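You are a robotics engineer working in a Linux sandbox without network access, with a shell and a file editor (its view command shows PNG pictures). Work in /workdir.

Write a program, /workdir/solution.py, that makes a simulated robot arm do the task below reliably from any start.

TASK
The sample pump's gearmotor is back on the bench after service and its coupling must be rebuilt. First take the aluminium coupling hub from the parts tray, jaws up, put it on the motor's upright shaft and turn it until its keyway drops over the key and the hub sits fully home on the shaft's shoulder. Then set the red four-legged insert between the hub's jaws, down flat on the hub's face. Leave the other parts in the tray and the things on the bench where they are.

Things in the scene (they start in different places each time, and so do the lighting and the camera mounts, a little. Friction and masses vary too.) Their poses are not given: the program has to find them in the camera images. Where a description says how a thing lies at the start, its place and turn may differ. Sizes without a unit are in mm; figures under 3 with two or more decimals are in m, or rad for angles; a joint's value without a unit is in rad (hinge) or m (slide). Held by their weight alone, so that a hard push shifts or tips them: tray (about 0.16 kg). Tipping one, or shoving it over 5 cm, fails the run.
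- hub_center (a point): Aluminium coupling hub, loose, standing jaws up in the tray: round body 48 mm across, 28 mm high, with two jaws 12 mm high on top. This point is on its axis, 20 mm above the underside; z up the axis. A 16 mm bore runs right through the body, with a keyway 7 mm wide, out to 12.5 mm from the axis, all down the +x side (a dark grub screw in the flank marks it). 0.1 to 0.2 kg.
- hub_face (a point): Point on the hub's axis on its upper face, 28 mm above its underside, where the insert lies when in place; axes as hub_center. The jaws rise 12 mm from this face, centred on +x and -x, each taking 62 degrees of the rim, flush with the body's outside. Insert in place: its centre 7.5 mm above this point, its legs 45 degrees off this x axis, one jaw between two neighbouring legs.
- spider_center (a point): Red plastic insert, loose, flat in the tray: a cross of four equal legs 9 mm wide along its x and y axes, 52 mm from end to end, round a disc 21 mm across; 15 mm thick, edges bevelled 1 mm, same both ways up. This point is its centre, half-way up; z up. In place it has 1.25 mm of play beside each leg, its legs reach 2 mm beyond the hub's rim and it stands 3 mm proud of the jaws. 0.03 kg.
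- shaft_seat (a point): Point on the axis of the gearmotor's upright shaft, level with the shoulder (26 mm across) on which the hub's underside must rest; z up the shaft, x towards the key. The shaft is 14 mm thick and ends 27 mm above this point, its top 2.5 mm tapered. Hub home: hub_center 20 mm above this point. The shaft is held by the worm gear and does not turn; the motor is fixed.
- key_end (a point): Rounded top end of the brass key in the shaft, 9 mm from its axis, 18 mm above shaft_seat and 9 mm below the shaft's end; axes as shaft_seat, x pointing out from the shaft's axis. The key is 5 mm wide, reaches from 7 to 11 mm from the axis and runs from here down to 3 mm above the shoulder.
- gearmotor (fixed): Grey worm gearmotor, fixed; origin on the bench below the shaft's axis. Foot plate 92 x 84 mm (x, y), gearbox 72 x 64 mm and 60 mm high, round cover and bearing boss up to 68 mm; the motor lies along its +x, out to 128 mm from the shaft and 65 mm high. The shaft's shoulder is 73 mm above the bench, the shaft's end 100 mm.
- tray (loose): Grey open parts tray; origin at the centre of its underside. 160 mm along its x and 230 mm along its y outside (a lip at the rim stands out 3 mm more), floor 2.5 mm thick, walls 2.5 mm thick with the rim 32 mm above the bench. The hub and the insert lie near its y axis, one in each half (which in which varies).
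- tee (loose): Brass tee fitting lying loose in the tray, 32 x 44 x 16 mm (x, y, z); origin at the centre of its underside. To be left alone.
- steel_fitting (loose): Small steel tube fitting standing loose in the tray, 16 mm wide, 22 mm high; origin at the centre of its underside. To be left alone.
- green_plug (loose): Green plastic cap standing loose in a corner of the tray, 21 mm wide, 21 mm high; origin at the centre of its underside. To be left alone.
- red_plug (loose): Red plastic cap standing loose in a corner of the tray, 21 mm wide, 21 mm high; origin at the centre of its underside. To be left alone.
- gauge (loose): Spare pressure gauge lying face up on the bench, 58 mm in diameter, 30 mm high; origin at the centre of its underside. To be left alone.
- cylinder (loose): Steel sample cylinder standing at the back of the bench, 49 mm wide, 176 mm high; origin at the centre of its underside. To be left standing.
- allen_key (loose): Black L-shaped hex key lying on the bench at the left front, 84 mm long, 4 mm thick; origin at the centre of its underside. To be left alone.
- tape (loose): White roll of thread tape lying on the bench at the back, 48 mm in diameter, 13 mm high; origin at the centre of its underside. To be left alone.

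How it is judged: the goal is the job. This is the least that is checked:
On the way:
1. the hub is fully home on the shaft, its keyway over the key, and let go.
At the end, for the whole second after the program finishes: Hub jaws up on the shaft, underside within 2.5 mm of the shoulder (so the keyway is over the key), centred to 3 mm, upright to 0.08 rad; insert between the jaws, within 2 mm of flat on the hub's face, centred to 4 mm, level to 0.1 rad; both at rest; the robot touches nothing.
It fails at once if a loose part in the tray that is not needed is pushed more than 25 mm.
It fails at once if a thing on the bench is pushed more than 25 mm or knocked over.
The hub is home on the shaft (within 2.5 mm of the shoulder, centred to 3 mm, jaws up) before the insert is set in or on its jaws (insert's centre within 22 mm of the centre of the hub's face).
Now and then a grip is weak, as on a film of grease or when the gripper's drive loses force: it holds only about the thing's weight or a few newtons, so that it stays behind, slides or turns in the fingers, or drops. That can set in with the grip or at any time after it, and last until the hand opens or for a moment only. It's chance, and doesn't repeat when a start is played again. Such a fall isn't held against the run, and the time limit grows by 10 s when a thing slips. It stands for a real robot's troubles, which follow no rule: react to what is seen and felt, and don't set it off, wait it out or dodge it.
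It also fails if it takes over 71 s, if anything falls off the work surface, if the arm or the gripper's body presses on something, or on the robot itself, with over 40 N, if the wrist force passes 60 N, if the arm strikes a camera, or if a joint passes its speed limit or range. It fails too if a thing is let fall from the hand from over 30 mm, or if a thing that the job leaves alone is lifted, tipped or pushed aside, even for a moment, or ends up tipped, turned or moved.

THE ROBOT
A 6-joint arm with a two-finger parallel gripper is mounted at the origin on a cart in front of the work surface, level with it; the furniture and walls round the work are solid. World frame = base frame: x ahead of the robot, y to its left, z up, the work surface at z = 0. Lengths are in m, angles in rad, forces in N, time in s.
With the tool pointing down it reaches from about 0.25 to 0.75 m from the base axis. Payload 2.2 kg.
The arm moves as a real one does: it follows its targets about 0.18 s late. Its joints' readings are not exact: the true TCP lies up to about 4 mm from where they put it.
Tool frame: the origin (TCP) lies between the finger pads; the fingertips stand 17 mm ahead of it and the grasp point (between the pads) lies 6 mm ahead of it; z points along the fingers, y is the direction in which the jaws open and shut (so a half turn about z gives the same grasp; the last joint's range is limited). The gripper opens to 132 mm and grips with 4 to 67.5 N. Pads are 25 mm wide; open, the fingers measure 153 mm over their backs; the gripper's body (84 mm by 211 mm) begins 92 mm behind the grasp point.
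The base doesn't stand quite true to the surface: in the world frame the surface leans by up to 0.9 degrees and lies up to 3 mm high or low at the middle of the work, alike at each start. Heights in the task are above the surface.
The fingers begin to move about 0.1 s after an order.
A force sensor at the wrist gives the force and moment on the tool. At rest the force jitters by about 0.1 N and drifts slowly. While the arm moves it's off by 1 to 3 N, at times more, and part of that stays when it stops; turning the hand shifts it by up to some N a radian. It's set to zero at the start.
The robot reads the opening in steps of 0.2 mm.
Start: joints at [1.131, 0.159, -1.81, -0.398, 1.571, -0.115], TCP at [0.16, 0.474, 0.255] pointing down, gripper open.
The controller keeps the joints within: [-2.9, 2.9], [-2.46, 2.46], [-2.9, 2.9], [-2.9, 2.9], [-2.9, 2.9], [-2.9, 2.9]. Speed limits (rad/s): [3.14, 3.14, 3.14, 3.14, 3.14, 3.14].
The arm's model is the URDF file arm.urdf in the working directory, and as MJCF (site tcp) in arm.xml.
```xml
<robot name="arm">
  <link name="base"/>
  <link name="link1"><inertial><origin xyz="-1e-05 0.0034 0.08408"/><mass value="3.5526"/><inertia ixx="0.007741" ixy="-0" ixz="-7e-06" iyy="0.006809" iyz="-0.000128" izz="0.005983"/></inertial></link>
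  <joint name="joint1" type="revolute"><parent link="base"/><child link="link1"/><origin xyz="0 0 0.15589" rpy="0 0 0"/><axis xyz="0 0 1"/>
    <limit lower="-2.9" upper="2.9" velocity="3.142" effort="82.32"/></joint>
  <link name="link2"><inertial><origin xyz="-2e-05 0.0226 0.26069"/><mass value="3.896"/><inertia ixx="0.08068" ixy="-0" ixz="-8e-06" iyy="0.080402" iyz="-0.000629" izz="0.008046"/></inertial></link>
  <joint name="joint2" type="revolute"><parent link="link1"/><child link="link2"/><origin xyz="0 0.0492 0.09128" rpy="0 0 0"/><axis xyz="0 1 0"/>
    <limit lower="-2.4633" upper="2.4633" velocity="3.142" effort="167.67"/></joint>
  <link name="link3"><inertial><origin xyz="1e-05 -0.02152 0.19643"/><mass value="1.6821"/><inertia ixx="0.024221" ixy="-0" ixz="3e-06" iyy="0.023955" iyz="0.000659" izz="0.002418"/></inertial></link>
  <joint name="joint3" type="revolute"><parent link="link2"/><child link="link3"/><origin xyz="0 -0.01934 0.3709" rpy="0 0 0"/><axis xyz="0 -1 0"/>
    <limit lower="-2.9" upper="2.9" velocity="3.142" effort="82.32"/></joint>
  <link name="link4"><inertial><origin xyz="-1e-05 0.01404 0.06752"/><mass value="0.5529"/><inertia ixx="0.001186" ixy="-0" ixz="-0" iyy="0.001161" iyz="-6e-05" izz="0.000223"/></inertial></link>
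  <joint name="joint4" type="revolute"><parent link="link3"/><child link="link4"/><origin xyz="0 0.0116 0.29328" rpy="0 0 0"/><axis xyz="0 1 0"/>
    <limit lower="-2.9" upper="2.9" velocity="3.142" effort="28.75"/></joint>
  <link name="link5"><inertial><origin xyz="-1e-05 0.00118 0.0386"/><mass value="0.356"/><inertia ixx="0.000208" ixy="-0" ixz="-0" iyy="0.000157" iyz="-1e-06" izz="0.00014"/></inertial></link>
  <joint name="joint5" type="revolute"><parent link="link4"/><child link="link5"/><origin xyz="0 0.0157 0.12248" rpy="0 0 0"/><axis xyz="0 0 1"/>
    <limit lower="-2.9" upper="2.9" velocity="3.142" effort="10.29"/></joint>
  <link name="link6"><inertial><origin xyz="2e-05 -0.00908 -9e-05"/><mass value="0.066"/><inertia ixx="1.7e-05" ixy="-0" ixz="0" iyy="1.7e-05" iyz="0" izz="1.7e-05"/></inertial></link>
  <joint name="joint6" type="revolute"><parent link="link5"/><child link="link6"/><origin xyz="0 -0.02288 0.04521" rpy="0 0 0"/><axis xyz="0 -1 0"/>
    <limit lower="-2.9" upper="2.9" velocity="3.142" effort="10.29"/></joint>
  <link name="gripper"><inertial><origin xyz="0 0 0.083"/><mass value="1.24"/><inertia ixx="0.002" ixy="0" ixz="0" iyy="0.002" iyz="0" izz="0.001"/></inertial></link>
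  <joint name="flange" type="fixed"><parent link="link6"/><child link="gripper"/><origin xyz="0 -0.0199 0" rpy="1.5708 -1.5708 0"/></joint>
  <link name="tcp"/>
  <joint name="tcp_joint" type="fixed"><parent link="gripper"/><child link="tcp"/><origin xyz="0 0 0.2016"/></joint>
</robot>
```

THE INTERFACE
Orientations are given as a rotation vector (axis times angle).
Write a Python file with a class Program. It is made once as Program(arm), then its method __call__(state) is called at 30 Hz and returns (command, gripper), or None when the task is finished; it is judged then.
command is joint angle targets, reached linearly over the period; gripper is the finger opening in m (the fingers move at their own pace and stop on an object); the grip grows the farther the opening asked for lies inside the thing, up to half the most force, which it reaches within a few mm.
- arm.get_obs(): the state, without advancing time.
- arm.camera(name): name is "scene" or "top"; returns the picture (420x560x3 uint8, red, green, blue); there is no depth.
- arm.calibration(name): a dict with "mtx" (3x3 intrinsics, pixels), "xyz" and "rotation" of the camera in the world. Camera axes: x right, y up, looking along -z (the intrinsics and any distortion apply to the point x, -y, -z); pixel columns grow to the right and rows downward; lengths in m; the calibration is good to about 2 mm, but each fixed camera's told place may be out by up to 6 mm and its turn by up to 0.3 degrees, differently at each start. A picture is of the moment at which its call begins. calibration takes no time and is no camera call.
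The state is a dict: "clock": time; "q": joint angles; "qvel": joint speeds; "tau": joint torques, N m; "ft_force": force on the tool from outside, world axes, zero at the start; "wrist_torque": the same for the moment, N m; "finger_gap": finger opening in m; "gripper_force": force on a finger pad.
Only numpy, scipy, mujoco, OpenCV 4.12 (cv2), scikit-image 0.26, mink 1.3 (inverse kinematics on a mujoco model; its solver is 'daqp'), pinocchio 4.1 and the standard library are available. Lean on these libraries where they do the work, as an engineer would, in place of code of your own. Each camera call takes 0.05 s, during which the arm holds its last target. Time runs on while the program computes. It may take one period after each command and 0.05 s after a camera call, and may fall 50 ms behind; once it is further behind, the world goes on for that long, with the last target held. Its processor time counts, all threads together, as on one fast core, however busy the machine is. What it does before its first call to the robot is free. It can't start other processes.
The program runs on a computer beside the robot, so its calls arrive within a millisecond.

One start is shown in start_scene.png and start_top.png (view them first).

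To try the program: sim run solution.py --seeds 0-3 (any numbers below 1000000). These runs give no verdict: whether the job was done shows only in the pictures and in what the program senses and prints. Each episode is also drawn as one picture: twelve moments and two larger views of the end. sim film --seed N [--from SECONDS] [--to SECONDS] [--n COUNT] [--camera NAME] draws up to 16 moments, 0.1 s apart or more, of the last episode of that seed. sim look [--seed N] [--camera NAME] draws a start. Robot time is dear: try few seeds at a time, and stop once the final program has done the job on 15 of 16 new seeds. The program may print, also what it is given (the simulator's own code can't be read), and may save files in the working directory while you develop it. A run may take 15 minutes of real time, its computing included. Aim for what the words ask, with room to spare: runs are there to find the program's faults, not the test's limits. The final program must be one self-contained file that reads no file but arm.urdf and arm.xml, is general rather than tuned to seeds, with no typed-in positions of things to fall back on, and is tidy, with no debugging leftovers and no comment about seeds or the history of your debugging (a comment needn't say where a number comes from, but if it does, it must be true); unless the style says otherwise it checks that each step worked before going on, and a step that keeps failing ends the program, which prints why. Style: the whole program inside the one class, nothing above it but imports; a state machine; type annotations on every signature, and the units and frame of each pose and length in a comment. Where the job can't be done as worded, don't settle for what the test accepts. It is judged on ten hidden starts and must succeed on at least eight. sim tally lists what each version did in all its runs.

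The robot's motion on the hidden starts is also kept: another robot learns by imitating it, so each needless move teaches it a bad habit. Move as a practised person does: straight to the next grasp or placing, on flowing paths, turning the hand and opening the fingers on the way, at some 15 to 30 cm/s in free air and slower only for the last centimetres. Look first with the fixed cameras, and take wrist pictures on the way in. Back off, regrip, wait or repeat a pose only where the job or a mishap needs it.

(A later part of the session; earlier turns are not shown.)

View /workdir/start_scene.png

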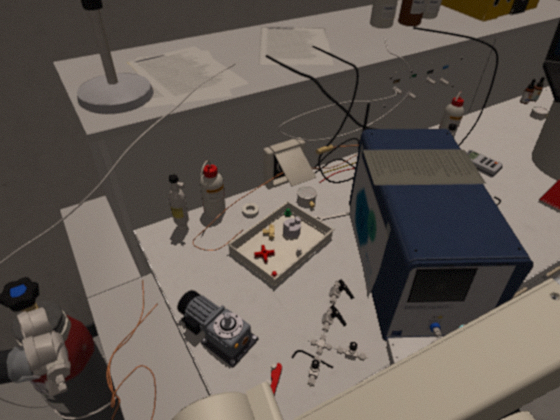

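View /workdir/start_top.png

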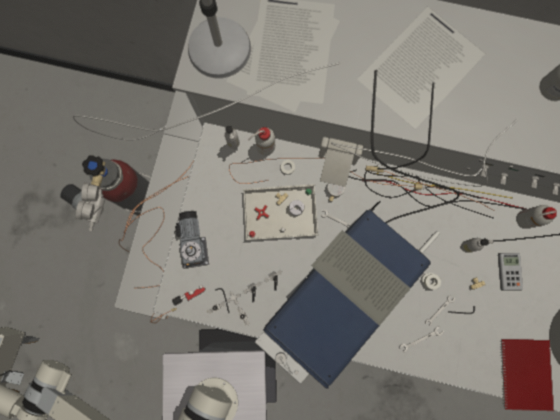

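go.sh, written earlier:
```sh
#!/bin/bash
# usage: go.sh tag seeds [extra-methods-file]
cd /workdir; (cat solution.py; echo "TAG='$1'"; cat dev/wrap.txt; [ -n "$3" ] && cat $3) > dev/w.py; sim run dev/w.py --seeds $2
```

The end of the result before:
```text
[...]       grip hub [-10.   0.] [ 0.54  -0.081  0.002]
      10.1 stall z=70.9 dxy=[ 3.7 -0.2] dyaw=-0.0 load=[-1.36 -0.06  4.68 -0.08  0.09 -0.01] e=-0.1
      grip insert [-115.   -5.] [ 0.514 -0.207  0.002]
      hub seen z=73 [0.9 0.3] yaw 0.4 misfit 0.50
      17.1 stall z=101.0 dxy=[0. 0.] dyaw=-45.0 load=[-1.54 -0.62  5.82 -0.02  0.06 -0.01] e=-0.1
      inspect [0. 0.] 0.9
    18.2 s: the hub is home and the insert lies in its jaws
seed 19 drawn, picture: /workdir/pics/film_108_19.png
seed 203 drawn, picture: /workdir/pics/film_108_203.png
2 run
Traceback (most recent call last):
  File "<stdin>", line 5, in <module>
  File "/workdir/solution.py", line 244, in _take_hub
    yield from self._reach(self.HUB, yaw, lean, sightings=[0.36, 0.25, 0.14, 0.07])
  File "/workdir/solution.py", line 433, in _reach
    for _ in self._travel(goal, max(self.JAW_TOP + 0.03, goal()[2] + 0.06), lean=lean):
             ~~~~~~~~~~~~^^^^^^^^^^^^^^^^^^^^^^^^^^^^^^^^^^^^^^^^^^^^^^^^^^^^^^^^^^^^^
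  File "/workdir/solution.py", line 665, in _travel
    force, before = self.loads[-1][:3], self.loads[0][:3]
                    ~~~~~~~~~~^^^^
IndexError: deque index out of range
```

```bash
cd /workdir && cat solution.py | sed -n 1,460p
```

```bash
cd /workdir && cat solution.py | sed -n 461,900p
```

```bash
cd /workdir && cat solution.py | sed -n '901,$p'; ls dev; cat dev/mk.py dev/f7.txt dev/go.sh
```

```text
from __future__ import annotations

import enum
import functools
import itertools
from collections import Counter, deque
from collections.abc import Callable, Generator, Sequence
from typing import Any, NamedTuple

import cv2
import mink
import mujoco
import numpy as np
from scipy.optimize import least_squares
from scipy.spatial.transform import Rotation


class Program:
    """Rebuilds the gearmotor's coupling: the hub onto the keyed shaft, then the insert into its jaws.

    The parts are found by fitting drawn models of them to both fixed cameras' pictures. On the way
    to the tray the scene camera also sights the fingers, which ties the cameras to the arm. The
    last millimetres of each fit are made by feel.

    Frames and units. Unless a comment says otherwise, lengths are in m, angles in rad, forces in N,
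    moments in N m and times in s, all in the bench frame: the world frame tilted so that the work
    surface is z = 0. A pose is (x, y, z, yaw) in that frame; a height is a z. A part's pose is that
    of the centre of its underside. The hand's frame has its origin between the fingertips, x along
    the tool's x and z towards the wrist. The hand's pose leaves out its lean: a tilt about its y,
    towards its +x, which keeps the pads upright and takes the wrist away from the gas analyser.
    Shapes (lists of Slab) are in mm in their own frame.
    """

    class State(enum.Enum):
        SURVEY = enum.auto()
        TAKE_HUB = enum.auto()
        MOUNT_HUB = enum.auto()
        RETURN_HUB = enum.auto()
        TAKE_INSERT = enum.auto()
        SET_INSERT = enum.auto()
        INSPECT = enum.auto()
        LOOK_AGAIN = enum.auto()
        DONE = enum.auto()

    class Turned(enum.Enum):
        """What came of turning a part under light pressure."""
        DROPPED = enum.auto()  # it sank into place
        HELD = enum.auto()  # it would not turn, so it is engaged already
        FREE = enum.auto()  # it turned all the way and stayed up

    class Failure(Exception):
        """The job can't go on."""

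    class Mishap(Exception):
        """A step went wrong in a way that a fresh look may mend."""

    class Part(NamedTuple):
        name: str
        width: float  # m, across the grip
        grip_height: float  # m, of the fingertips above its underside
        symmetry: float  # rad, the least turn about its axis that leaves it the same

    class Slab(NamedTuple):
        bottom: float  # mm, shape's frame
        top: float  # mm, shape's frame
        rings: list[np.ndarray]  # outlines, mm, shape's frame; anticlockwise, holes clockwise
        material: int = 0  # slabs of one material share their colours

    class View(NamedTuple):
        image: np.ndarray  # RGB, float
        matrix: np.ndarray  # 3 x 4, bench frame (m) to pixels
        eye: np.ndarray  # camera's centre, m, bench frame

    class Match(NamedTuple):
        pose: np.ndarray  # m and rad, bench frame
        misfit: float  # robust, mean over the pixels compared
        box: tuple[int, int, int, int]  # left, top, width, height, pixels
        mask: np.ndarray  # the pixels of the box that were compared
        seen: np.ndarray  # their colours in the picture
        drawn: np.ndarray  # their colours in the model
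        covariance: np.ndarray  # of the fitted axes, m and rad

    class Sighting(NamedTuple):
        camera: int
        pixel: np.ndarray
        weight: np.ndarray  # 2 x 2, turns an error in pixels into standard deviations
        point: np.ndarray  # m, bench frame; x and y count only where there is no landmark
        landmark: int = -1  # row of self.landmarks that holds the point's unknown x and y

    SCENE, TOP = 0, 1
    CAMERAS = ("scene", "top")
    PERIOD = 1 / 30  # s
    PIXEL_NOISE = 0.15  # pixels, standard deviation of a good sighting
    CAMERA_DOUBT = 0.004  # m and rad, standard deviation of a camera's told pose about the arm's

    # The work surface as the arm's joint readings put it, measured by touch; world frame.
    BENCH_TILT = (0.0085, 0.0105, 0.0)  # rotation vector, rad
    BENCH_ORIGIN = (0.0, 0.0, 0.0056)  # m

    WORK_CENTRE = np.array([0.5, 0, 0, 0])  # m, bench frame; wide searches centre on the arm's reach

    # Heights, m, bench frame.
    TRAY_FLOOR = 0.0025
    SHOULDER = 0.073
    KEY_END = 0.091
    SHAFT_END = 0.100
    HUB_FACE = SHOULDER + 0.028
    JAW_TOP = HUB_FACE + 0.012
    ANALYSER_TOP = 0.268

    HUB = Part("hub", 0.048, 0.008, 2 * np.pi)
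    INSERT = Part("insert", 0.052, 0.003, np.pi / 2)

    # The hand, m, along the tool's z axis.
    TIP_AHEAD_OF_TCP = 0.017
    BODY_ABOVE_TIPS = 0.103
    SENSOR_ABOVE_TIPS = 0.2186
    WRIST_ABOVE_TIPS = 0.2614

    FINGER_PLAY = 0.006  # m, beside each open finger
    ENOUGH_ROOM = 0.012  # m, between the arm and what it has to miss
    LEANS = np.radians([0, 5, -5, 10, -10, 15, -15, 20, -20, 25, -25])  # in the order tried
    SQUEEZE = 0.012  # m, how far inside a part the opening is asked for
    SPEED = 0.28  # m/s
    APPROACH_SPEED = 0.06  # m/s
    PRESS_SPEED = 0.015  # m/s
    CLOSING_SPEED = 0.08  # m/s, of the opening
    ACCELERATION = 0.6  # m/s^2
    TURN_RATE = 1.8  # rad/s
    WRIST_RANGE = 2.75  # rad, the last joint is kept within this
    FIRM_GRIP = 31.0  # N on a pad; a sound grip reads 33.7
    TOUCH_FORCE = 3.5  # N
    PRESS_FORCE = 10.0  # N
    KNOCK_FORCE = 10.0  # N
    HOLDING_MOMENT = 0.35  # N m
    CLEAR_MISFIT = 0.85  # below this a fit of the hub on the shaft leaves no doubt
    WORST_MISFIT = 1.7  # above this it is not the hub that is seen there
    MAX_MISHAPS = 10  # in any one state

    def __init__(self, arm: Any) -> None:
        cv2.setNumThreads(1)
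        self.arm = arm
        model = mujoco.MjModel.from_xml_path("arm.xml")
        self.commanded = mink.Configuration(model)
        self.measured = mink.Configuration(model)
        self.reach_task = mink.FrameTask("tcp", "site", position_cost=1.0, orientation_cost=0.5)
        self.bench = Rotation.from_rotvec(self.BENCH_TILT).as_matrix()  # bench axes in the world
        self.shapes = self._make_shapes()
        self.handlers = {
            self.State.SURVEY: self._survey,
            self.State.TAKE_HUB: self._take_hub,
            self.State.MOUNT_HUB: self._mount_hub,
            self.State.RETURN_HUB: self._return_hub,
            self.State.TAKE_INSERT: self._take_insert,
            self.State.SET_INSERT: self._set_insert,
            self.State.INSPECT: self._inspect,
            self.State.LOOK_AGAIN: self._look_again,
        }
        self.state = self.State.SURVEY
        self.steps = self._run()
        self.mishaps = Counter()

        self.obs = arm.get_obs()
        self.commanded.update(self.obs["q"])
        self.hand = self._hand_pose(self.obs["q"])  # measured pose; m and rad, bench frame
        self.target = self.hand.copy()  # commanded pose of the hand, likewise
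        self.lookout = self.hand.copy()  # a pose of the hand that leaves both cameras' view free, likewise
        self.lean = 0.0  # commanded, rad
        self.opening = self.obs["finger_gap"]  # commanded, m
        self.loads = deque(maxlen=12)  # latest wrist forces and moments, bench axes
        self.tare = np.zeros(6)  # the same, just before a press
        self.touching = False
        self.landing = np.zeros(4)  # the held part's pose when it last hung free; m and rad, bench frame
        self.holding: Program.Part | None = None
        self.may_have_slid = False  # the grip has been weak since the fingers closed
        self.held = np.zeros(4)  # the held part's pose; m and rad, hand's frame without the lean

        self.calibrations = [arm.calibration(name) for name in self.CAMERAS]
        self.corrections = np.zeros((2, 6))  # each camera's shift (m) and rotation vector (rad), bench axes
        self.pictures: list[np.ndarray] = []  # the latest with the arm at the lookout
        self.first_picture = np.zeros(0)  # the scene camera's, with the shaft bare
        self.sightings: list[Program.Sighting] = []
        self.landmarks = np.zeros((0, 4))  # poses, refined with the cameras; m and rad, bench frame
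        self.rows: dict[str, int] = {}  # each part's current row of self.landmarks
        self.first_hub_row = 0
        self.first_grip: tuple[float, float] | None = None  # the hand's yaw and lean (rad) as it first took the hub
        self.obstacles: list[tuple[int, np.ndarray, float]] = []  # camera, outline (pixels), height (m)
        self.tray = np.zeros(4)  # pose; m and rad, bench frame
        self.mounted = np.array([0, 0, self.SHOULDER, 0])  # the hub's pose once it is on the shaft, likewise
        self.hub_is_home = False

    def __call__(self, state: dict[str, Any]) -> tuple[np.ndarray, float] | None:
        """One control period: gives the joint targets (rad) and the opening (m), or None at the end."""
        self.obs = state
        self.hand = self._hand_pose(state["q"])
        self.loads.append(np.r_[state["ft_force"] @ self.bench, state["wrist_torque"] @ self.bench])
        self.may_have_slid |= not self._firm()
        try:
            next(self.steps)
        except StopIteration:
            return None
        return self._joints(self.target, self.lean), self.opening

    # ---------------------------------------------------------------- state machine

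    def _run(self) -> Generator[None, None, None]:
        """Runs each state's handler, which yields once a period and returns the next state."""
        try:
            while self.state is not self.State.DONE:
                try:
                    self.state = yield from self.handlers[self.state]()
                except self.Mishap as mishap:
                    self._note(str(mishap))
                    self.state = self.State.LOOK_AGAIN
            print(f"{self.obs['clock']:.1f} s: the hub is home and the insert lies in its jaws")
        except self.Failure as failure:
            print(f"{self.obs['clock']:.1f} s: stopped in {self.state.name}: {failure}")

    def _note(self, mishap: str) -> None:
        """Reports a mishap and gives up on a state that keeps having them."""
        print(f"{self.obs['clock']:.1f} s: {self.state.name}: {mishap}")
        self.mishaps[self.state] += 1
        if self.mishaps[self.state] >= self.MAX_MISHAPS:
            raise self.Failure("this step keeps failing")

    def _survey(self) -> Generator[None, None, State]:
        """Finds everything in one picture from each camera, before the arm moves."""
        self._take_pictures()
        self.first_picture = self.pictures[self.SCENE]
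        self._find_shaft()
        self._find_insert()
        self._find_tray_and_hub()
        self._find_tall_things()
        yield
        return self.State.TAKE_HUB

    def _take_hub(self) -> Generator[None, None, State]:
        """Grips the hub across its body."""
        hub, yaws = self._where("hub"), np.radians(np.arange(-180, 180, 10))
        x, y = self._view(self.SCENE).eye[:2] - hub[:2]
        open_to_view = np.abs(np.cos(yaws - np.arctan2(y, x))) > 0.4  # so that one finger doesn't hide the other
        yaw, lean = self._choose_grip(self.HUB, yaws[open_to_view], self._where("shaft")[3] - hub[3])
        self.first_grip = self.first_grip or (yaw, lean)
        yield from self._reach(self.HUB, yaw, lean, sightings=[0.36, 0.25, 0.14, 0.07])
        yield from self._grip(self.HUB)
        return self.State.MOUNT_HUB

    def _mount_hub(self) -> Generator[None, None, State]:
        """Lowers the hub onto the shaft, keyway over the key, and feels for the way if it stops short."""
        shaft = self._where("shaft")
        yield from self._carry(np.r_[shaft[:2], self.SHAFT_END + 0.005, shaft[3]])
        ledges, past_key = (self.SHAFT_END, self.KEY_END, self.SHOULDER), self.KEY_END - 0.006
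        misses, turned_round = [], False
        while (height := (yield from self._press(ledges))) > past_key:
            if not self._firm():
                self._note("the hub slides in the fingers")
                yield from self._regrip(self.hand)
            elif height > self.SHAFT_END - 0.004:
                self._note("the bore missed the shaft")
                misses.append((self.landing[:2], self._contact_direction()))
                yield from self._hop(np.r_[self._next_aim(misses), self.SHAFT_END, self.landing[3]])
            else:
                self._note("the keyway missed the key")
                outcome = self.Turned.FREE
                if turned_round or self.may_have_slid:
                    outcome = yield from self._turn_pressed((0.5, -0.5, 0.0))
                if outcome is self.Turned.HELD and self.may_have_slid:
                    break  # it may be home, having slid down in the fingers
                if outcome is self.Turned.FREE:
                    yield from self._turn_hub_round()
                    turned_round = True
        self.hub_is_home = self._firm() and height < past_key
        self.mounted = np.r_[self.landing[:2], self.SHOULDER, self._part_pose(self.hand)[3]]
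        yield from self._let_go()
        return self.State.TAKE_INSERT

    def _return_hub(self) -> Generator[None, None, State]:
        """Lifts a hub that hangs aslant off the key and stands it where it first stood, so that it rights itself."""
        spot, (yaw, lean) = self.landmarks[self.first_hub_row], self.first_grip
        across_key = self._placing_yaw(self.target, self._where("shaft"), np.pi)  # pads on the flanks that stay upright
        yield from self._reach(self.HUB, across_key, lean, sightings=[])
        yield from self._grip(self.HUB)
        yield from self._hop(np.r_[self._part_pose(self.hand)[:2], self.SHAFT_END, self._where("hub")[3]])
        yield from self._carry(np.r_[spot[:2], 0.018, yaw + self.held[3]])
        yield from self._press((0.01, self.TRAY_FLOOR))
        yield from self._let_go()
        return self.State.LOOK_AGAIN

    def _take_insert(self) -> Generator[None, None, State]:
        """Grips the insert by the ends of two opposite legs, once the hub is known to be home."""
        insert = self._where("insert")
        yaws = self._wrap(insert[3] + np.arange(4) * np.pi / 2)
        yaw, lean = self._choose_grip(self.INSERT, yaws, self.mounted[3] + np.pi / 4 - insert[3])
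        yield from self._reach(self.INSERT, yaw, lean, sightings=[])
        if insert[2] < self.SHOULDER:  # otherwise the insert and the hand hide the hub
            self._check_hub()
        yield from self._grip(self.INSERT)
        self.held[3] = 0.0  # the pads square the insert's legs to the hand
        return self.State.SET_INSERT

    def _set_insert(self) -> Generator[None, None, State]:
        """Lowers the insert between the jaws, and feels for the way if it lands on them."""
        yield from self._carry(np.r_[self.mounted[:2], self.JAW_TOP + 0.005, self.mounted[3] + np.pi / 4])
        centre = self._part_pose(self.target)
        shifts = itertools.cycle(0.0025 * np.array([(1, 0), (-1, 0), (0, 1), (0, -1)]))
        while (yield from self._press((self.JAW_TOP, self.HUB_FACE))) > self.JAW_TOP - 0.004:
            self._note("the insert rests on the jaws")
            if not self._firm():
                yield from self._regrip(self.hand)
                continue
            outcome = yield from self._turn_pressed((0.25, -0.25))
            if outcome is self.Turned.HELD:
                break
            if outcome is self.Turned.FREE:
                yield from self._hop(np.r_[centre[:2] + next(shifts), self.JAW_TOP, centre[3]])
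        yield from self._let_go()
        return self.State.INSPECT

    def _inspect(self) -> Generator[None, None, State]:
        """Lifts the hand clear and checks in the scene camera that the insert lies in the jaws."""
        clear = np.r_[self.target[:2], self.JAW_TOP + 0.1, self.target[3]]
        yield from self._travel(lambda: clear, clear[2], gently=False)
        yield from self._settle(0.01)
        view = self._view(self.SCENE, self.arm.camera("scene").astype(np.float32))
        pose, score = self._search(view, self.shapes["coupling"], self.mounted, 0.043, 0.015, [self.mounted[3]],
                                   [(1, 1), (0, 0)], feature="red", cell=0.0007, margin=10)
        if score < 0.65 or np.linalg.norm(pose[:2] - self.mounted[:2]) > 0.003:
            raise self.Mishap("the insert is not seen to lie in the jaws")
        return self.State.DONE

    def _look_again(self) -> Generator[None, None, State]:
        """After a mishap: clears the cameras' view, finds the parts anew and picks up the job."""
        if self.holding:
            yield from self._hop(self._part_pose(self.hand) + [0, 0, 0.01, 0])
            return self.State.MOUNT_HUB if self.holding is self.HUB else self.State.SET_INSERT
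        self.target = self.hand.copy()
        yield from self._travel(lambda: self.lookout, self.JAW_TOP + 0.06, lean=0.0, gently=False, guarded=False)
        yield from self._settle(0.01)
        self._take_pictures()
        if not self.hub_is_home:
            self._find_hub_again()
        self._find_insert_again()
        if not self.hub_is_home:
            return self.State.TAKE_HUB if self._where("hub")[2] < self.SHOULDER else self.State.RETURN_HUB
        offset = self._where("insert")[:3] - np.r_[self.mounted[:2], self.HUB_FACE]
        seated = np.hypot(*offset[:2]) < 0.0035 and offset[2] < 0.002
        return self.State.DONE if seated else self.State.TAKE_INSERT

    # ---------------------------------------------------------------- handling

    def _choose_grip(self, part: Part, yaws: np.ndarray, turn: float) -> tuple[float, float]:
        """Picks the hand's yaw, from `yaws`, and its lean (rad): room all round, little turning, little lean.

        `turn` (rad) is how far the part has to be turned between here and its place on the shaft.
        """
        shaft, obstacles = self._where("shaft"), self._obstacle_points(part)
        options = []
        for yaw in yaws:
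            grip = self._grip_pose(part, yaw, 0.0)
            place = np.r_[shaft[:2], self.SHAFT_END, yaw + turn]
            place[3] = self._placing_yaw(grip, place, part.symmetry)
            now, taking, placing = (self._wrist_angle(hand) for hand in (self.target, grip, place))
            if abs(taking) > self.WRIST_RANGE:
                continue
            turning = abs(taking - now) + abs(placing - taking) + 10 * max(abs(placing) - 2.1, 0)
            for lean in self.LEANS:
                room = self._room(self._grip_pose(part, yaw, lean), lean, part.width, obstacles)
                stretch = np.linalg.norm(self._wrist_housing(place, lean)[0] - [0, 0, 0.247])  # from the shoulder
                awkward = 6 * abs(lean) + 3 * max(-lean, 0) + 50 * max(0.26 - stretch, stretch - 0.63, 0)
                cramped = 15 * (np.maximum(1 - room / self.ENOUGH_ROOM, 0) ** 2).sum()
                options.append((turning + awkward + cramped, yaw, lean))
                if not cramped and lean >= 0:
                    break
        return min(options)[1:]

    def _grip_pose(self, part: Part, yaw: float, lean: float) -> np.ndarray:
        """The hand's pose (m, bench frame) round a part; higher with a lean, which dips the tips' corners."""
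        return np.r_[self._where(part.name)[:3], yaw] + [0, 0, part.grip_height + 0.013 * abs(np.sin(lean)), 0]

    def _room(self, hand: np.ndarray, lean: float, width: float, obstacles: np.ndarray) -> np.ndarray:
        """Distances (m) from `obstacles` of the fingers, opened for `width` (m), the body and the wrist.

        The pose `hand` and the points `obstacles` are in m in the bench frame.
        """
        x, y = self._turned(obstacles[:, :2] - hand[:2], -hand[3]).T
        heights, slope = obstacles[:, 2] - hand[2], np.tan(lean)
        finger = width / 2 + self.FINGER_PLAY + 0.005
        room = []
        # Boxes in the hand's frame, m: middle in x and |y|, half sizes in x and y, bottom, top.
        for mid_x, mid_y, half_x, half_y, bottom, top in ((0, finger, 0.013, 0.0055, 0, self.BODY_ABOVE_TIPS),
                                                          (-0.01, 0, 0.052, 0.106, self.BODY_ABOVE_TIPS, 0.2)):
            reached = np.clip(heights, bottom, top)
            beside = np.abs(x - mid_x - slope * (bottom + reached) / 2) - half_x - abs(slope) * (reached - bottom) / 2
            gaps = np.hypot(np.maximum(beside, 0), np.maximum(np.abs(np.abs(y) - mid_y) - half_y, 0))
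            room.append(gaps[heights > bottom - 0.004 - half_x * abs(slope)].min(initial=1.0))
        centre, axis = self._wrist_housing(hand, lean)
        offsets = np.minimum(obstacles - centre, [np.inf, np.inf, 0])
        along = offsets @ axis
        across = np.linalg.norm(offsets - np.outer(along, axis), axis=1)
        gaps = np.hypot(np.maximum(np.abs(along) - 0.07, 0), np.maximum(across - 0.045, 0))
        return np.array([*room, gaps.min() - 0.006])

    def _wrist_housing(self, hand: np.ndarray, lean: float) -> tuple[np.ndarray, np.ndarray]:
        """Centre (m, bench frame) and axis of joint 4's housing, a drum 0.14 m long and 0.09 m thick."""
        up = self._up(hand[3], lean)
        wrist = hand[:3] + self.WRIST_ABOVE_TIPS * up
        heading = self._wrist_angle(np.r_[wrist, 0])
        left = np.array([-np.sin(heading), np.cos(heading), 0])
        ahead = np.cross(left, up)
        return wrist - 0.168 * ahead / np.linalg.norm(ahead) - 0.043 * left, left

    @staticmethod
    def _up(yaw: float, lean: float) -> np.ndarray:
        """The direction from the fingertips to the wrist, bench axes."""
        return np.array([np.sin(lean) * np.cos(yaw), np.sin(lean) * np.sin(yaw), np.cos(lean)])

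    def _placing_yaw(self, start: np.ndarray, goal: np.ndarray, symmetry: float) -> float:
        """The hand's yaw at `goal`, give or take `symmetry` (rad), that turns the wrist least from `start`.

        Both are poses of the hand; m and rad, bench frame.
        """
        yaws = goal[3] + symmetry * np.arange(-8, 9)
        wrist = self._wrist_angle(goal) + goal[3] - yaws
        excess = np.maximum(np.abs(wrist) - self.WRIST_RANGE, 0)
        return float(yaws[np.argmin(np.abs(wrist - self._wrist_angle(start)) + 100 * excess)])

    def _reach(self, part: Part, yaw: float, lean: float, sightings: list[float]) -> Generator[None, None, None]:
        """Brings the open fingers down round a part, sighting them at the distances (m) listed from it."""
        def goal() -> np.ndarray:
            return self._grip_pose(part, yaw, lean)

        play = self.FINGER_PLAY if goal()[2] < self.SHOULDER else 0.02  # m; up on the shaft it may hang aslant
        for _ in self._travel(goal, max(self.JAW_TOP + 0.03, goal()[2] + 0.06), lean=lean):
            if self.hand[2] > self.JAW_TOP + 0.005:
                self.opening = part.width + 2 * play
            if sightings and np.linalg.norm(self.hand[:3] - goal()[:3]) < sightings[0]:
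                sightings.pop(0)
                self._sight_fingers()
            yield
        self.target = goal()
        yield from self._settle(0.004)

    def _grip(self, part: Part) -> Generator[None, None, None]:
        """Closes on a part where it was seen, and notes how it sits in the hand."""
        yield from self._close(part)
        pose = self._where(part.name)
        along_pads = self._turned(pose[:2] - self.hand[:2], -self.hand[3])[0]
        self.held = np.r_[along_pads, 0, pose[2:] - self.hand[2:]]

    def _regrip(self, pose: np.ndarray) -> Generator[None, None, None]:
        """Takes a fresh grip, with the hand at `pose` (m, bench frame), on the held part, which rests on something."""
        part, self.holding = self.holding, None
        self.target = self.hand.copy()
        yield from self._open(part.width + 0.005)
        self.target = pose.copy()
        yield from self._settle(0.002)
        yield from self._close(part)

    def _close(self, part: Part) -> Generator[None, None, None]:
        """Closes the fingers, and again if the grip is weak; checks that the part is between them."""
```

```text
        while True:
            deadline = self.obs["clock"] + 0.5 + (self.opening - part.width + self.SQUEEZE) / self.CLOSING_SPEED
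            while not (self._firm() and self.obs["finger_gap"] < part.width + 0.003) and self.obs["clock"] < deadline:
                self.opening = max(self.opening - self.CLOSING_SPEED * self.PERIOD, part.width - self.SQUEEZE)
                yield
            self.opening = part.width - self.SQUEEZE
            if abs(self.obs["finger_gap"] - part.width) > 0.003:
                yield from self._open(part.width + 2 * self.FINGER_PLAY)
                raise self.Mishap(f"the fingers did not close on the {part.name}")
            if self._firm():
                self.holding, self.may_have_slid = part, False
                return
            self._note("the grip is weak")
            yield from self._open(part.width + 0.005)

    def _let_go(self) -> Generator[None, None, None]:
        """Opens the fingers where the hand is."""
        part, self.holding = self.holding, None
        self.target = self.hand.copy()
        yield from self._open(part.width + 0.02)

    def _open(self, gap: float) -> Generator[None, None, None]:
        """Opens the fingers to `gap` (m) and waits until the pads are free."""
        self.opening = gap
        deadline = self.obs["clock"] + 1.0
        while (narrow := self.obs["finger_gap"] < gap - 0.012) or self.obs["gripper_force"] > 0.1:
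            if self.obs["clock"] > deadline:
                break
            yield
        if narrow:
            raise self.Failure("the fingers do not open")

    def _firm(self) -> bool:
        return self.obs["gripper_force"] > self.FIRM_GRIP

    def _check_held(self) -> None:
        """Notices that the fingers have closed on nothing."""
        if self.holding and self.obs["finger_gap"] < self.opening + 0.002:
            part, self.holding = self.holding, None
            raise self.Mishap(f"the {part.name} slipped out of the fingers")

    def _carry(self, pose: np.ndarray) -> Generator[None, None, None]:
        """Takes the held part to `pose` (m, bench frame), give or take its symmetry; arrives sinking slowly.

        If the grip weakens as the part leaves the ground, it sets the part back and grips it anew.
        If it weakens later, the part may hang lower than it did, so the hand ends higher.
        """
        start, end = self.target.copy(), self._hand_for(pose)
        yaw = self._placing_yaw(start, end, self.holding.symmetry)
        end = self._hand_for(pose + [0, 0, 0, yaw - end[3]])
        on_ground = self._part_pose(start)[2] < 0.005

        def goal() -> np.ndarray:
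            return end + [0, 0, 0.012 * self.may_have_slid, 0]

        while True:
            for _ in self._travel(goal, max(start[2], end[2]) + 0.04, end_speed=self.PRESS_SPEED):
                if on_ground and self.may_have_slid and self.hand[2] < start[2] + 0.015:
                    break
                yield
            else:
                break
            self._note("the grip weakens at the lift")
            yield from self._set_back(start)
            yield from self._regrip(start)
        self._zero_load()

    def _set_back(self, start: np.ndarray) -> Generator[None, None, None]:
        """Lowers the rising hand to the pose `start` (m, bench frame), or until the part touches down."""
        self.target = np.r_[start[:2], self.hand[2] + 0.003, start[3]]
        self._zero_load()
        while not self.touching and (self.target[2] > start[2] or self.hand[2] > start[2] + 0.002):
            self._give_way(self.PRESS_SPEED)
            yield

    def _hop(self, pose: np.ndarray) -> Generator[None, None, None]:
        """Lifts the held part off what it touches, to 8 mm above `pose` (m, bench frame)."""
        goal = self._hand_for(pose + [0, 0, 0.008, 0])
        yield from self._travel(lambda: goal, goal[2], guarded=False)
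        yield from self._settle(0.001)
        self._zero_load()

    def _turn_hub_round(self) -> Generator[None, None, None]:
        """Lifts the hub off the key and gives it a half turn, in case the keyway is under its other jaw.

        It isn't turned this far under pressure, because turning shifts the force sensor's zero.
        """
        wrist = self._wrist_angle(self.hand)
        turn = np.copysign(min(np.pi, abs(wrist) + self.WRIST_RANGE), wrist)
        yield from self._hop(np.r_[self.landing[:2], self.SHAFT_END, self._part_pose(self.hand)[3] + turn])

    def _zero_load(self) -> None:
        """Takes the present load as that of the part hanging free."""
        self.tare = np.mean(list(self.loads)[-4:], axis=0)
        self.touching = False

    def _press(self, ledges: Sequence[float]) -> Generator[None, None, float]:
        """Lowers the held part until it comes to rest and gives its height (m, bench frame).

        It goes slowly where it may land: at the `ledges`, heights from the top one down to its seat.
        """
        loaded = []  # its heights since it last came under load
        while True:
            height, aim = self._part_pose(self.hand)[2], self._part_pose(self.target)[2]
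            if height > ledges[0] + 0.001 and abs(self.loads[-1][2] - self.tare[2]) < 1.5:
                self.tare += 0.3 * (self.loads[-1] - self.tare)
            slow = self.touching or self.may_have_slid or any(-0.002 < aim - ledge < 0.004 for ledge in ledges)
            force = self._give_way(self.PRESS_SPEED * (0.65 if aim < ledges[-1] + 0.001 else 1 if slow else 2))
            loaded.append(height)
            if force[2] < (0.6 * self.PRESS_FORCE if self._firm() else 0.7 * self.TOUCH_FORCE):
                loaded.clear()
            twist = self._load_on_part()[5]
            if abs(twist) > 0.1:
                self._turn_target(np.clip(twist, -0.3, 0.3) * self.PERIOD)
            steered = self._firm() and (np.hypot(*force[:2]) > 2.5 or abs(twist) > 0.1)  # the arm is slow to follow
            periods = 3 if height < ledges[-1] + 0.001 else 30 if steered else 10
            stalled = len(loaded) >= periods and (loaded[-periods] - height < 0.0004 or not self._firm())
            if stalled or height < ledges[-1] - 0.002:
                return height
            yield

    def _give_way(self, speed: float) -> np.ndarray:
        """One period of sinking at up to `speed` (m/s), yielding to the load; gives the force on the part."""
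        self._check_held()
        force = (self.loads[-1] - self.tare)[:3]
        if force[2] > self.TOUCH_FORCE and not self.touching:
            self.target[2] = max(self.target[2], self.hand[2] - 0.001)  # the arm lags: drop the lead
        self.touching = force[2] > (0.5 if self.touching else 1.0) * self.TOUCH_FORCE
        if not self.touching:
            self.landing = self._part_pose(self.hand)
        side = np.hypot(*force[:2])
        wanted = self.PRESS_FORCE + min(side, 6.0)  # a side load brings friction to overcome
        self.target[2] -= speed * np.clip(1 - force[2] / wanted, -1, 1) * self.PERIOD
        if side > 1.5 and (self.target - self.hand)[:2] @ force[:2] / side < 0.0025:
            self.target[:2] += force[:2] / side * min(0.0015 * (side - 1.5), 0.008) * self.PERIOD
        return force

    def _turn_pressed(self, turns: Sequence[float]) -> Generator[None, None, Turned]:
        """Turns the held part about its axis, pressing lightly, to each of `turns` (rad) from its present yaw."""
        start, wrist = self._part_pose(self.hand), self._wrist_angle(self.hand)
        for turn in np.clip(turns, wrist - self.WRIST_RANGE, wrist + self.WRIST_RANGE):
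            while abs(left := start[3] + turn - self._part_pose(self.target)[3]) > 1e-6:
                self._turn_target(np.clip(left, -0.4 * self.PERIOD, 0.4 * self.PERIOD))
                self._give_way(self.PRESS_SPEED)
                dropped = self._part_pose(self.hand)[2] < start[2] - 0.0025
                if dropped or abs(self._load_on_part()[5]) > self.HOLDING_MOMENT:
                    self._turn_target(self.hand[3] - self.target[3])
                    return self.Turned.DROPPED if dropped else self.Turned.HELD
                yield
        return self.Turned.FREE

    def _turn_target(self, turn: float) -> None:
        """Turns the target by `turn` (rad) about the held part's axis."""
        self.target = self._hand_for(self._part_pose(self.target) + [0, 0, 0, turn])

    def _load_on_part(self) -> np.ndarray:
        """The force, and its moment about the centre of the held part's underside; bench axes, smoothed."""
        load = np.mean(list(self.loads)[-6:], axis=0) - self.tare
        sensor = self.hand[:3] + self.SENSOR_ABOVE_TIPS * self._up(self.hand[3], self.lean)
        return np.r_[load[:3], load[3:] - np.cross(self._part_pose(self.hand)[:3] - sensor, load[:3])]

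    def _contact_direction(self) -> np.ndarray:
        """Roughly which way from its axis the held part rests on something; a unit vector, bench axes."""
        load = self._load_on_part()
        return np.array([-load[4], load[3]]) / np.hypot(*load[3:5])

    def _next_aim(self, misses: list[tuple[np.ndarray, np.ndarray]]) -> np.ndarray:
        """The likeliest place of the shaft (x, y; m, bench frame) after `misses`, each a place and a contact direction.

        The shaft is near where it was seen, not within the bore's catch of a miss, and rather towards the contacts.
        """
        offsets = np.stack(np.meshgrid(*[np.linspace(-0.012, 0.012, 49)] * 2), axis=-1)
        places = self._where("shaft")[:2] + offsets
        odds = np.exp(-(offsets ** 2).sum(-1) / (2 * 0.004 ** 2))
        for place, direction in misses:
            distance = np.linalg.norm(places - place, axis=-1) + 1e-9
            odds *= np.where(distance < 0.0022, 0.02, 1.0) * np.exp(1.2 * (places - place) @ direction / distance)
        return places.reshape(-1, 2)[cv2.GaussianBlur(odds, (0, 0), 2.5).argmax()]

    # ---------------------------------------------------------------- motion

    def _travel(self, goal: Callable[[], np.ndarray], height: float, lean: float | None = None,
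                end_speed: float = 0.0, gently: bool = True, guarded: bool = True) -> Generator[None, None, None]:
        """Moves the hand up, across at `height` or more and down to the pose `goal()` (m, bench frame).

        The goal may shift a little on the way. The hand takes up `lean` (rad), if given, as it turns,
        and arrives at `end_speed` (m/s). `gently` slows the last 45 mm: only then does the servo work
        off the error that friction leaves. `guarded` stops the hand at a knock.
        """
        planned = goal()
        path = self._path(np.r_[self.target, self.lean], np.r_[planned, self.lean if lean is None else lean], height)
        steps = np.maximum(np.linalg.norm(np.diff(path[:, :3], axis=0), axis=1),
                           np.abs(np.diff(path[:, 3:], axis=0)) @ [1, 3] * self.SPEED / self.TURN_RATE)
        done = np.cumsum(steps) - steps / 2
        left = steps.sum() - done
        limits = [np.full_like(done, self.SPEED ** 2), 2 * self.ACCELERATION * done,
                  end_speed ** 2 + 2 * self.ACCELERATION * left]  # on the speed squared
        if gently:
            braking = 2 * self.ACCELERATION * np.maximum(left - 0.045, 0)
            limits.append(np.minimum(end_speed ** 2 + 0.3 * left, self.APPROACH_SPEED ** 2) + braking)
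        times = np.r_[0, np.cumsum(steps / np.sqrt(np.min(limits, axis=0) + 1e-9))]
        elapsed, clock, shift = 0.0, self.obs["clock"], np.zeros(4)
        while elapsed < times[-1]:
            self._check_held()
            force, before = self.loads[-1][:3], self.loads[0][:3]
            if guarded and np.linalg.norm(force - before) > self.KNOCK_FORCE and force @ force > before @ before:
                self.target = self.hand.copy()
                raise self.Mishap("the hand ran into something")
            elapsed += np.clip(self.obs["clock"] - clock, self.PERIOD, 0.1)
            clock = self.obs["clock"]
            shift += np.clip(0.3 * (goal() - planned - shift), -0.003, 0.003)
            *pose, self.lean = (np.interp(elapsed, times, axis) for axis in path.T)
            self.target = pose + shift
            yield

    @staticmethod
    def _path(start: np.ndarray, goal: np.ndarray, height: float) -> np.ndarray:
        """Poses, each with a lean, along a rounded arch from `start` to `goal`; m and rad, bench frame.

        The arch reaches `height` (m). The hand turns while it moves across.
        """
        span = np.linalg.norm(goal[:2] - start[:2])
        u = np.linspace(0, 1, 30)[:, None]
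        if span < 0.01:
            return start + u * (goal - start)
        corners = [start[:3], np.r_[goal[:2], height], goal[:3]]
        if start[2] < height:
            corners.insert(1, np.r_[start[:2], height])
        points = [start[:3]]
        for before, corner, after in zip(corners, corners[1:], corners[2:]):
            entry, leave = (corner + (end - corner) * 0.07 / max(np.linalg.norm(end - corner), 0.14)
                            for end in (before, after))
            points += [*(points[-1] + u[1:] * (entry - points[-1])),
                       *((1 - u[1:]) ** 2 * entry + 2 * u[1:] * (1 - u[1:]) * corner + u[1:] ** 2 * leave)]
        points = np.array([*points, *(points[-1] + u[1:] * (goal[:3] - points[-1]))])
        across = np.linalg.norm(points[:, :2] - start[:2], axis=1) / span
        return np.c_[points, start[3:] + np.outer(across ** 2 * (3 - 2 * across), goal[3:] - start[3:])]

    def _settle(self, tolerance: float) -> Generator[None, None, None]:
        """Waits, though not for long, until the hand is within `tolerance` (m) of its target."""
        deadline = self.obs["clock"] + 0.7
        while self.obs["clock"] < deadline and np.linalg.norm(self.hand[:3] - self.target[:3]) > tolerance:
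            yield

    def _joints(self, pose: np.ndarray, lean: float) -> np.ndarray:
        """Joint angles that put the hand at `pose` (m, bench frame) with `lean` (rad)."""
        axes = self.bench @ Rotation.from_euler("xyz", [np.pi, lean, pose[3]]).as_matrix()
        tcp = self.bench @ pose[:3] + self.BENCH_ORIGIN - self.TIP_AHEAD_OF_TCP * axes[:, 2]
        self.reach_task.set_target(mink.SE3.from_rotation_and_translation(mink.SO3.from_matrix(axes), tcp))
        for _ in range(3):
            step = mink.solve_ik(self.commanded, [self.reach_task], 1.0, "daqp", damping=1e-9)
            self.commanded.integrate_inplace(step, 1.0)
        return self.commanded.q.copy()

    def _hand_frame(self, joints: np.ndarray) -> np.ndarray:
        """The hand's frame in the bench frame at these joint angles; 4 x 4, m."""
        self.measured.update(joints)
        tool = self.measured.get_transform_frame_to_world("tcp", "site").as_matrix()
        frame = np.eye(4)
        frame[:3, :3] = self.bench.T @ tool[:3, :3] * [1, -1, -1]
        frame[:3, 3] = (tool[:3, 3] + self.TIP_AHEAD_OF_TCP * tool[:3, 2] - self.BENCH_ORIGIN) @ self.bench
        return frame

    def _hand_pose(self, joints: np.ndarray) -> np.ndarray:
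        """The hand's pose (m, bench frame) at these joint angles; its yaw runs on past a half turn."""
        frame, rough = self._hand_frame(joints), joints[0] - joints[5]
        return np.r_[frame[:3, 3], rough + self._wrap(np.arctan2(-frame[0, 1], frame[1, 1]) - rough)]

    @staticmethod
    def _wrist_angle(pose: np.ndarray) -> float:
        """The last joint's angle with the hand at `pose` (m, bench frame), 57 mm beside the arm's plane."""
        return np.arctan2(pose[1], pose[0]) - np.arcsin(0.057 / np.hypot(*pose[:2])) - pose[3]

    def _part_pose(self, hand: np.ndarray) -> np.ndarray:
        """The held part's pose with the hand at the pose `hand`; m and rad, bench frame."""
        return hand + np.r_[self._turned(self.held[:2], hand[3]), self.held[2:]]

    def _hand_for(self, part: np.ndarray) -> np.ndarray:
        """The hand's pose with the held part at the pose `part`; m and rad, bench frame."""
        return part - np.r_[self._turned(self.held[:2], part[3] - self.held[3]), self.held[2:]]

    # ---------------------------------------------------------------- finding things

    def _take_pictures(self) -> None:
        self.pictures = [self.arm.camera(name).astype(np.float32) for name in self.CAMERAS]

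    def _find_shaft(self) -> None:
        """Finds the gearmotor's shaft and the side that its key is on."""
        cover = [self.Slab(59, 60, [self._arc(33)], 3), *self.shapes["shaft"]]
        shades = [(0.6, 0), (-1, -1), (0.3, -0.3), (-0.1, -0.1)]
        pose, score = self._search(self._view(self.TOP), cover, self.WORK_CENTRE, 0.068, 0.4, [0], shades,
                                   bonus=self._within_reach, cell=0.003, margin=0)
        if score < 0.4:
            raise self.Failure("the gearmotor is not to be seen")
        matches = []
        for camera in (self.SCENE, self.TOP):
            view = self._view(camera)
            near, _ = self._search(view, cover, pose, 0.068, 0.02, [0], shades, cell=0.0015, margin=0)
            matches.append(self._fit(view, self.shapes["shaft"], near, axes=(0, 1), margin=2))
        yaws = np.radians(np.arange(0, 360, 20))
        rough = yaws[self._key_evidence(self.TOP, matches[self.TOP], yaws).argmax()]
        yaws = rough + np.radians(np.arange(-21, 22, 3))
        evidence = sum(self._key_evidence(camera, match, yaws) for camera, match in enumerate(matches))
        if evidence.max() < 25:
            raise self.Failure("the shaft's key is not to be seen")
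        seen = {camera: match.pose for camera, match in enumerate(matches)}
        self._add_landmark("shaft", np.r_[pose[:3], yaws[evidence.argmax()]], seen, 0.07)

    def _key_evidence(self, camera: int, shaft: Match, yaws: np.ndarray) -> np.ndarray:
        """For each yaw (rad), how well a brass key explains the colour that the plain shaft's fit left over."""
        view = self._view(camera)
        left_over = shaft.seen - shaft.drawn * (shaft.seen.sum(1) / shaft.drawn.sum(1))[:, None]
        yellow = left_over[:, 0] - left_over[:, 2]
        yellow /= 1.48 * np.median(np.abs(yellow))
        key, stem = self.shapes["key"]
        evidence = []
        for yaw in yaws:
            behind = self._turned(view.eye[:2] - shaft.pose[:2], -yaw)[0] < 0
            layers = self._draw(view, [key, stem] if behind else [stem, key], np.r_[shaft.pose[:3], yaw], shaft.box)
            brass = layers[shaft.mask][:, :2] @ [1.0, 0.5]
            evidence.append(max(brass @ yellow, 0) ** 2 / (brass @ brass + 0.02))
        return np.array(evidence)

    def _find_insert(self) -> None:
        """Finds the insert in the top camera and measures it in both."""
        pose, score = self._search_insert(self._view(self.TOP), self.WORK_CENTRE + [0, 0, self.TRAY_FLOOR, 0], 0.4,
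                                          bonus=self._within_reach)
        if score < 0.62:
            raise self.Failure("the insert is not to be seen")
        seen = {}
        for camera in (self.SCENE, self.TOP):
            view = self._view(camera)
            near, _ = self._search_insert(view, pose, 0.02, [pose[3]], cell=0.002)
            seen[camera] = self._fit(view, self.shapes["insert"], near).pose
        self._add_landmark("insert", np.mean(list(seen.values()), axis=0), seen, 0.012)

    def _search_insert(self, view: View, around: np.ndarray, radius: float,
                       yaws: Sequence[float] = np.radians(range(0, 90, 15)), cell: float = 0.003,
                       bonus: Callable[[np.ndarray, float], np.ndarray] | None = None) -> tuple[np.ndarray, float]:
        """The insert's rough pose within `radius` of the pose `around` (m, bench frame), and its score."""
        return self._search(view, self.shapes["insert"], around, 0.015, radius, yaws, feature="red",
                            bonus=bonus, cell=cell, margin=round(0.01 / cell))

    def _find_insert_again(self) -> None:
        """Finds the insert, which may now lie at any height."""
        scene, top = self._view(self.SCENE), self._view(self.TOP)
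        pose, score = self._search_insert(top, self.WORK_CENTRE + [0, 0, 0.04, 0], 0.4, bonus=self._within_reach)
        if score < 0.58:
            raise self.Failure("the insert is not to be seen lying flat")
        pose = self._fit(top, self.shapes["insert"], pose).pose
        face, ray = pose[:3] + [0, 0, 0.015], pose[:3] + [0, 0, 0.015] - top.eye
        along_ray = [np.r_[(face + ray * (z - pose[2]) / ray[2])[:2], z, pose[3]] for z in np.arange(0, 0.125, 0.012)]
        near, _ = max((self._search_insert(scene, guess, 0.008, [pose[3]], cell=0.002) for guess in along_ray),
                      key=lambda found: found[1])
        other = self._fit(scene, self.shapes["insert"], near).pose
        crossing = np.linalg.lstsq(np.c_[ray, scene.eye - other[:3] - [0, 0, 0.015]], scene.eye - top.eye)[0]
        centre = top.eye + crossing[0] * ray - [0, 0, 0.015]
        if centre[2] < 0.005:
            centre[2] = self._floor_at(centre[:2])
        pose = np.r_[centre, (pose[3] + other[3]) / 2]
        self._add_landmark("insert", pose, {self.TOP: pose}, 0.015)

    def _floor_at(self, xy: np.ndarray) -> float:
        """The height of the tray's floor or of the bench, whichever is at `xy` (m, bench frame)."""
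        return self.TRAY_FLOOR * (np.abs(self._turned(xy - self.tray[:2], -self.tray[3])) < (0.08, 0.115)).all()

    def _find_tray_and_hub(self) -> None:
        """Finds the tray round the insert, the hub in its other half and the parts to keep clear of."""
        scene, top = self._view(self.SCENE), self._view(self.TOP)
        insert = self._where("insert")

        def apart(xy: np.ndarray, pose: np.ndarray, least: float, most: float = np.inf) -> np.ndarray:
            """Rules out all but a ring about `pose`; m, bench frame."""
            distance = np.linalg.norm(xy - pose[:2], axis=-1)
            return -9.0 * ((distance < least) | (distance > most))

        green, _ = self._search(top, self.shapes["plug"], insert, 0.02, 0.21, [0], feature="green", cell=0.003,
                                bonus=lambda xy, _: apart(xy, insert, 0.045, 0.21))
        red, _ = self._search(top, self.shapes["plug"], insert, 0.02, 0.21, [0], feature="red", cell=0.003, margin=4,
                              bonus=lambda xy, _: apart(xy, insert, 0.045, 0.21) + apart(xy, green, 0.1, 0.26))

        def layout(xy: np.ndarray, yaw: float) -> np.ndarray:
            """Favours trays with the plugs in corners and the insert near the y axis in one half."""
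            *plugs, middle = (np.abs(self._turned(pose[:2] - xy, -yaw)) for pose in (green, red, insert))
            off_corner = sum(np.minimum(((plug - [0.062, 0.097]) ** 2).sum(-1) / 0.02 ** 2, 2) for plug in plugs)
            return -0.2 * off_corner - 9.0 * (np.abs(middle - [0, 0.06]) > 0.035).any(-1)

        tray, _ = self._search(scene, self.shapes["tray"], insert * [1, 1, 0, 0], 0.016, 0.1,
                               np.radians(np.arange(-90, 90, 4)), [(0, -0.8), (0, 0)],
                               bonus=layout, cell=0.004, margin=1)
        self.tray = tray = self._fit(scene, self.shapes["tray"], tray, margin=2, patch=60, fine=2).pose
        floor = tray + [0, 0, self.TRAY_FLOOR, 0]

        def within(xy: np.ndarray, y: float, half_sizes: tuple[float, float]) -> np.ndarray:
            """Rules out all but a rectangle about (0, y); m, tray's frame."""
            return -9.0 * (np.abs(self._turned(xy - tray[:2], -tray[3]) - [0, y]) > half_sizes).any(-1)

        half = -np.copysign(0.06, self._turned(insert[:2] - tray[:2], -tray[3])[1])
        hub, score = self._search_hub(floor, 0.11, lambda xy: within(xy, half, (0.035, 0.032)))
        if score < 0.7:
            raise self.Failure("the hub is not to be seen in the tray")
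        self._add_landmark("hub", *self._fit_hub(hub), 0.025)
        self.first_hub_row = self.rows["hub"]

        def free(xy: np.ndarray, _: float) -> np.ndarray:
            """Rules out all but the tray's floor beside the hub and the insert; m, bench frame."""
            return within(xy, 0, (0.068, 0.08)) + apart(xy, hub, 0.045) + apart(xy, insert, 0.04)

        tee, _ = self._search(scene, self.shapes["tee"], floor, 0.012, 0.11, np.radians(np.arange(0, 360, 20)),
                              feature="yellow", bonus=free, cell=0.003)
        fitting, _ = self._search(scene, self.shapes["fitting"], floor, 0.015, 0.11, [0], [(-0.2, -0.7)], margin=3,
                                  bonus=lambda xy, yaw: free(xy, yaw) + apart(xy, tee, 0.036))
        for name, pose in (("tray", tray), ("tee", tee), ("fitting", fitting), ("plug", green), ("plug", red)):
            self._add_obstacle(self.SCENE, scene, self.shapes[name][-1], pose)

    def _search_hub(self, around: np.ndarray, radius: float,
                    bonus: Callable[[np.ndarray], np.ndarray | float]) -> tuple[np.ndarray, float]:
        """The upright hub's rough pose within `radius` of the pose `around` (m, bench frame), and its score.

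        It goes by the hub's dark flank and, as a low light can brighten that, by its bluish tint too.
        """
        views, shape = [self._view(camera) for camera in (self.SCENE, self.TOP)], self.shapes["hub"]
        tint = np.mean([self._scores(view, shape, around, 0.028, radius, [0], [(-1, -1)] * 2, "yellow", margin=3)[0]
                        for view in views], axis=0)
        return self._search(views[self.SCENE], shape, around, 0.028, radius, np.arange(8) * np.pi / 8,
                            [(0, -0.7), (-0.7, -0.7)], bonus=lambda xy, _: tint + bonus(xy))

    def _fit_hub(self, rough: np.ndarray) -> tuple[np.ndarray, dict[int, np.ndarray]]:
        """The hub's pose (m, bench frame) with its keyway's side decided, and that pose as each camera sees it."""
        scene, top, shape = self._view(self.SCENE), self._view(self.TOP), self.shapes["hub"]
        pose = self._fit(scene, shape, rough).pose
        pose[3] = self._keyway_yaw(scene, top, pose)
        seen = {self.SCENE: self._fit(scene, shape, pose).pose, self.TOP: self._fit(top, shape, pose).pose}
        return 0.7 * seen[self.SCENE] + 0.3 * seen[self.TOP], seen

    def _keyway_yaw(self, scene: View, top: View, hub: np.ndarray) -> float:
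        """The yaw (rad) of the jaw that has the keyway, for a hub at the pose `hub` (m, bench frame) or half a turn on.

        It weighs the signs for the jaw nearer the scene camera: the grub screw on the flank below
        it, a dark notch in front of it and none in front of the far jaw. A jaw's shadow can pass
```

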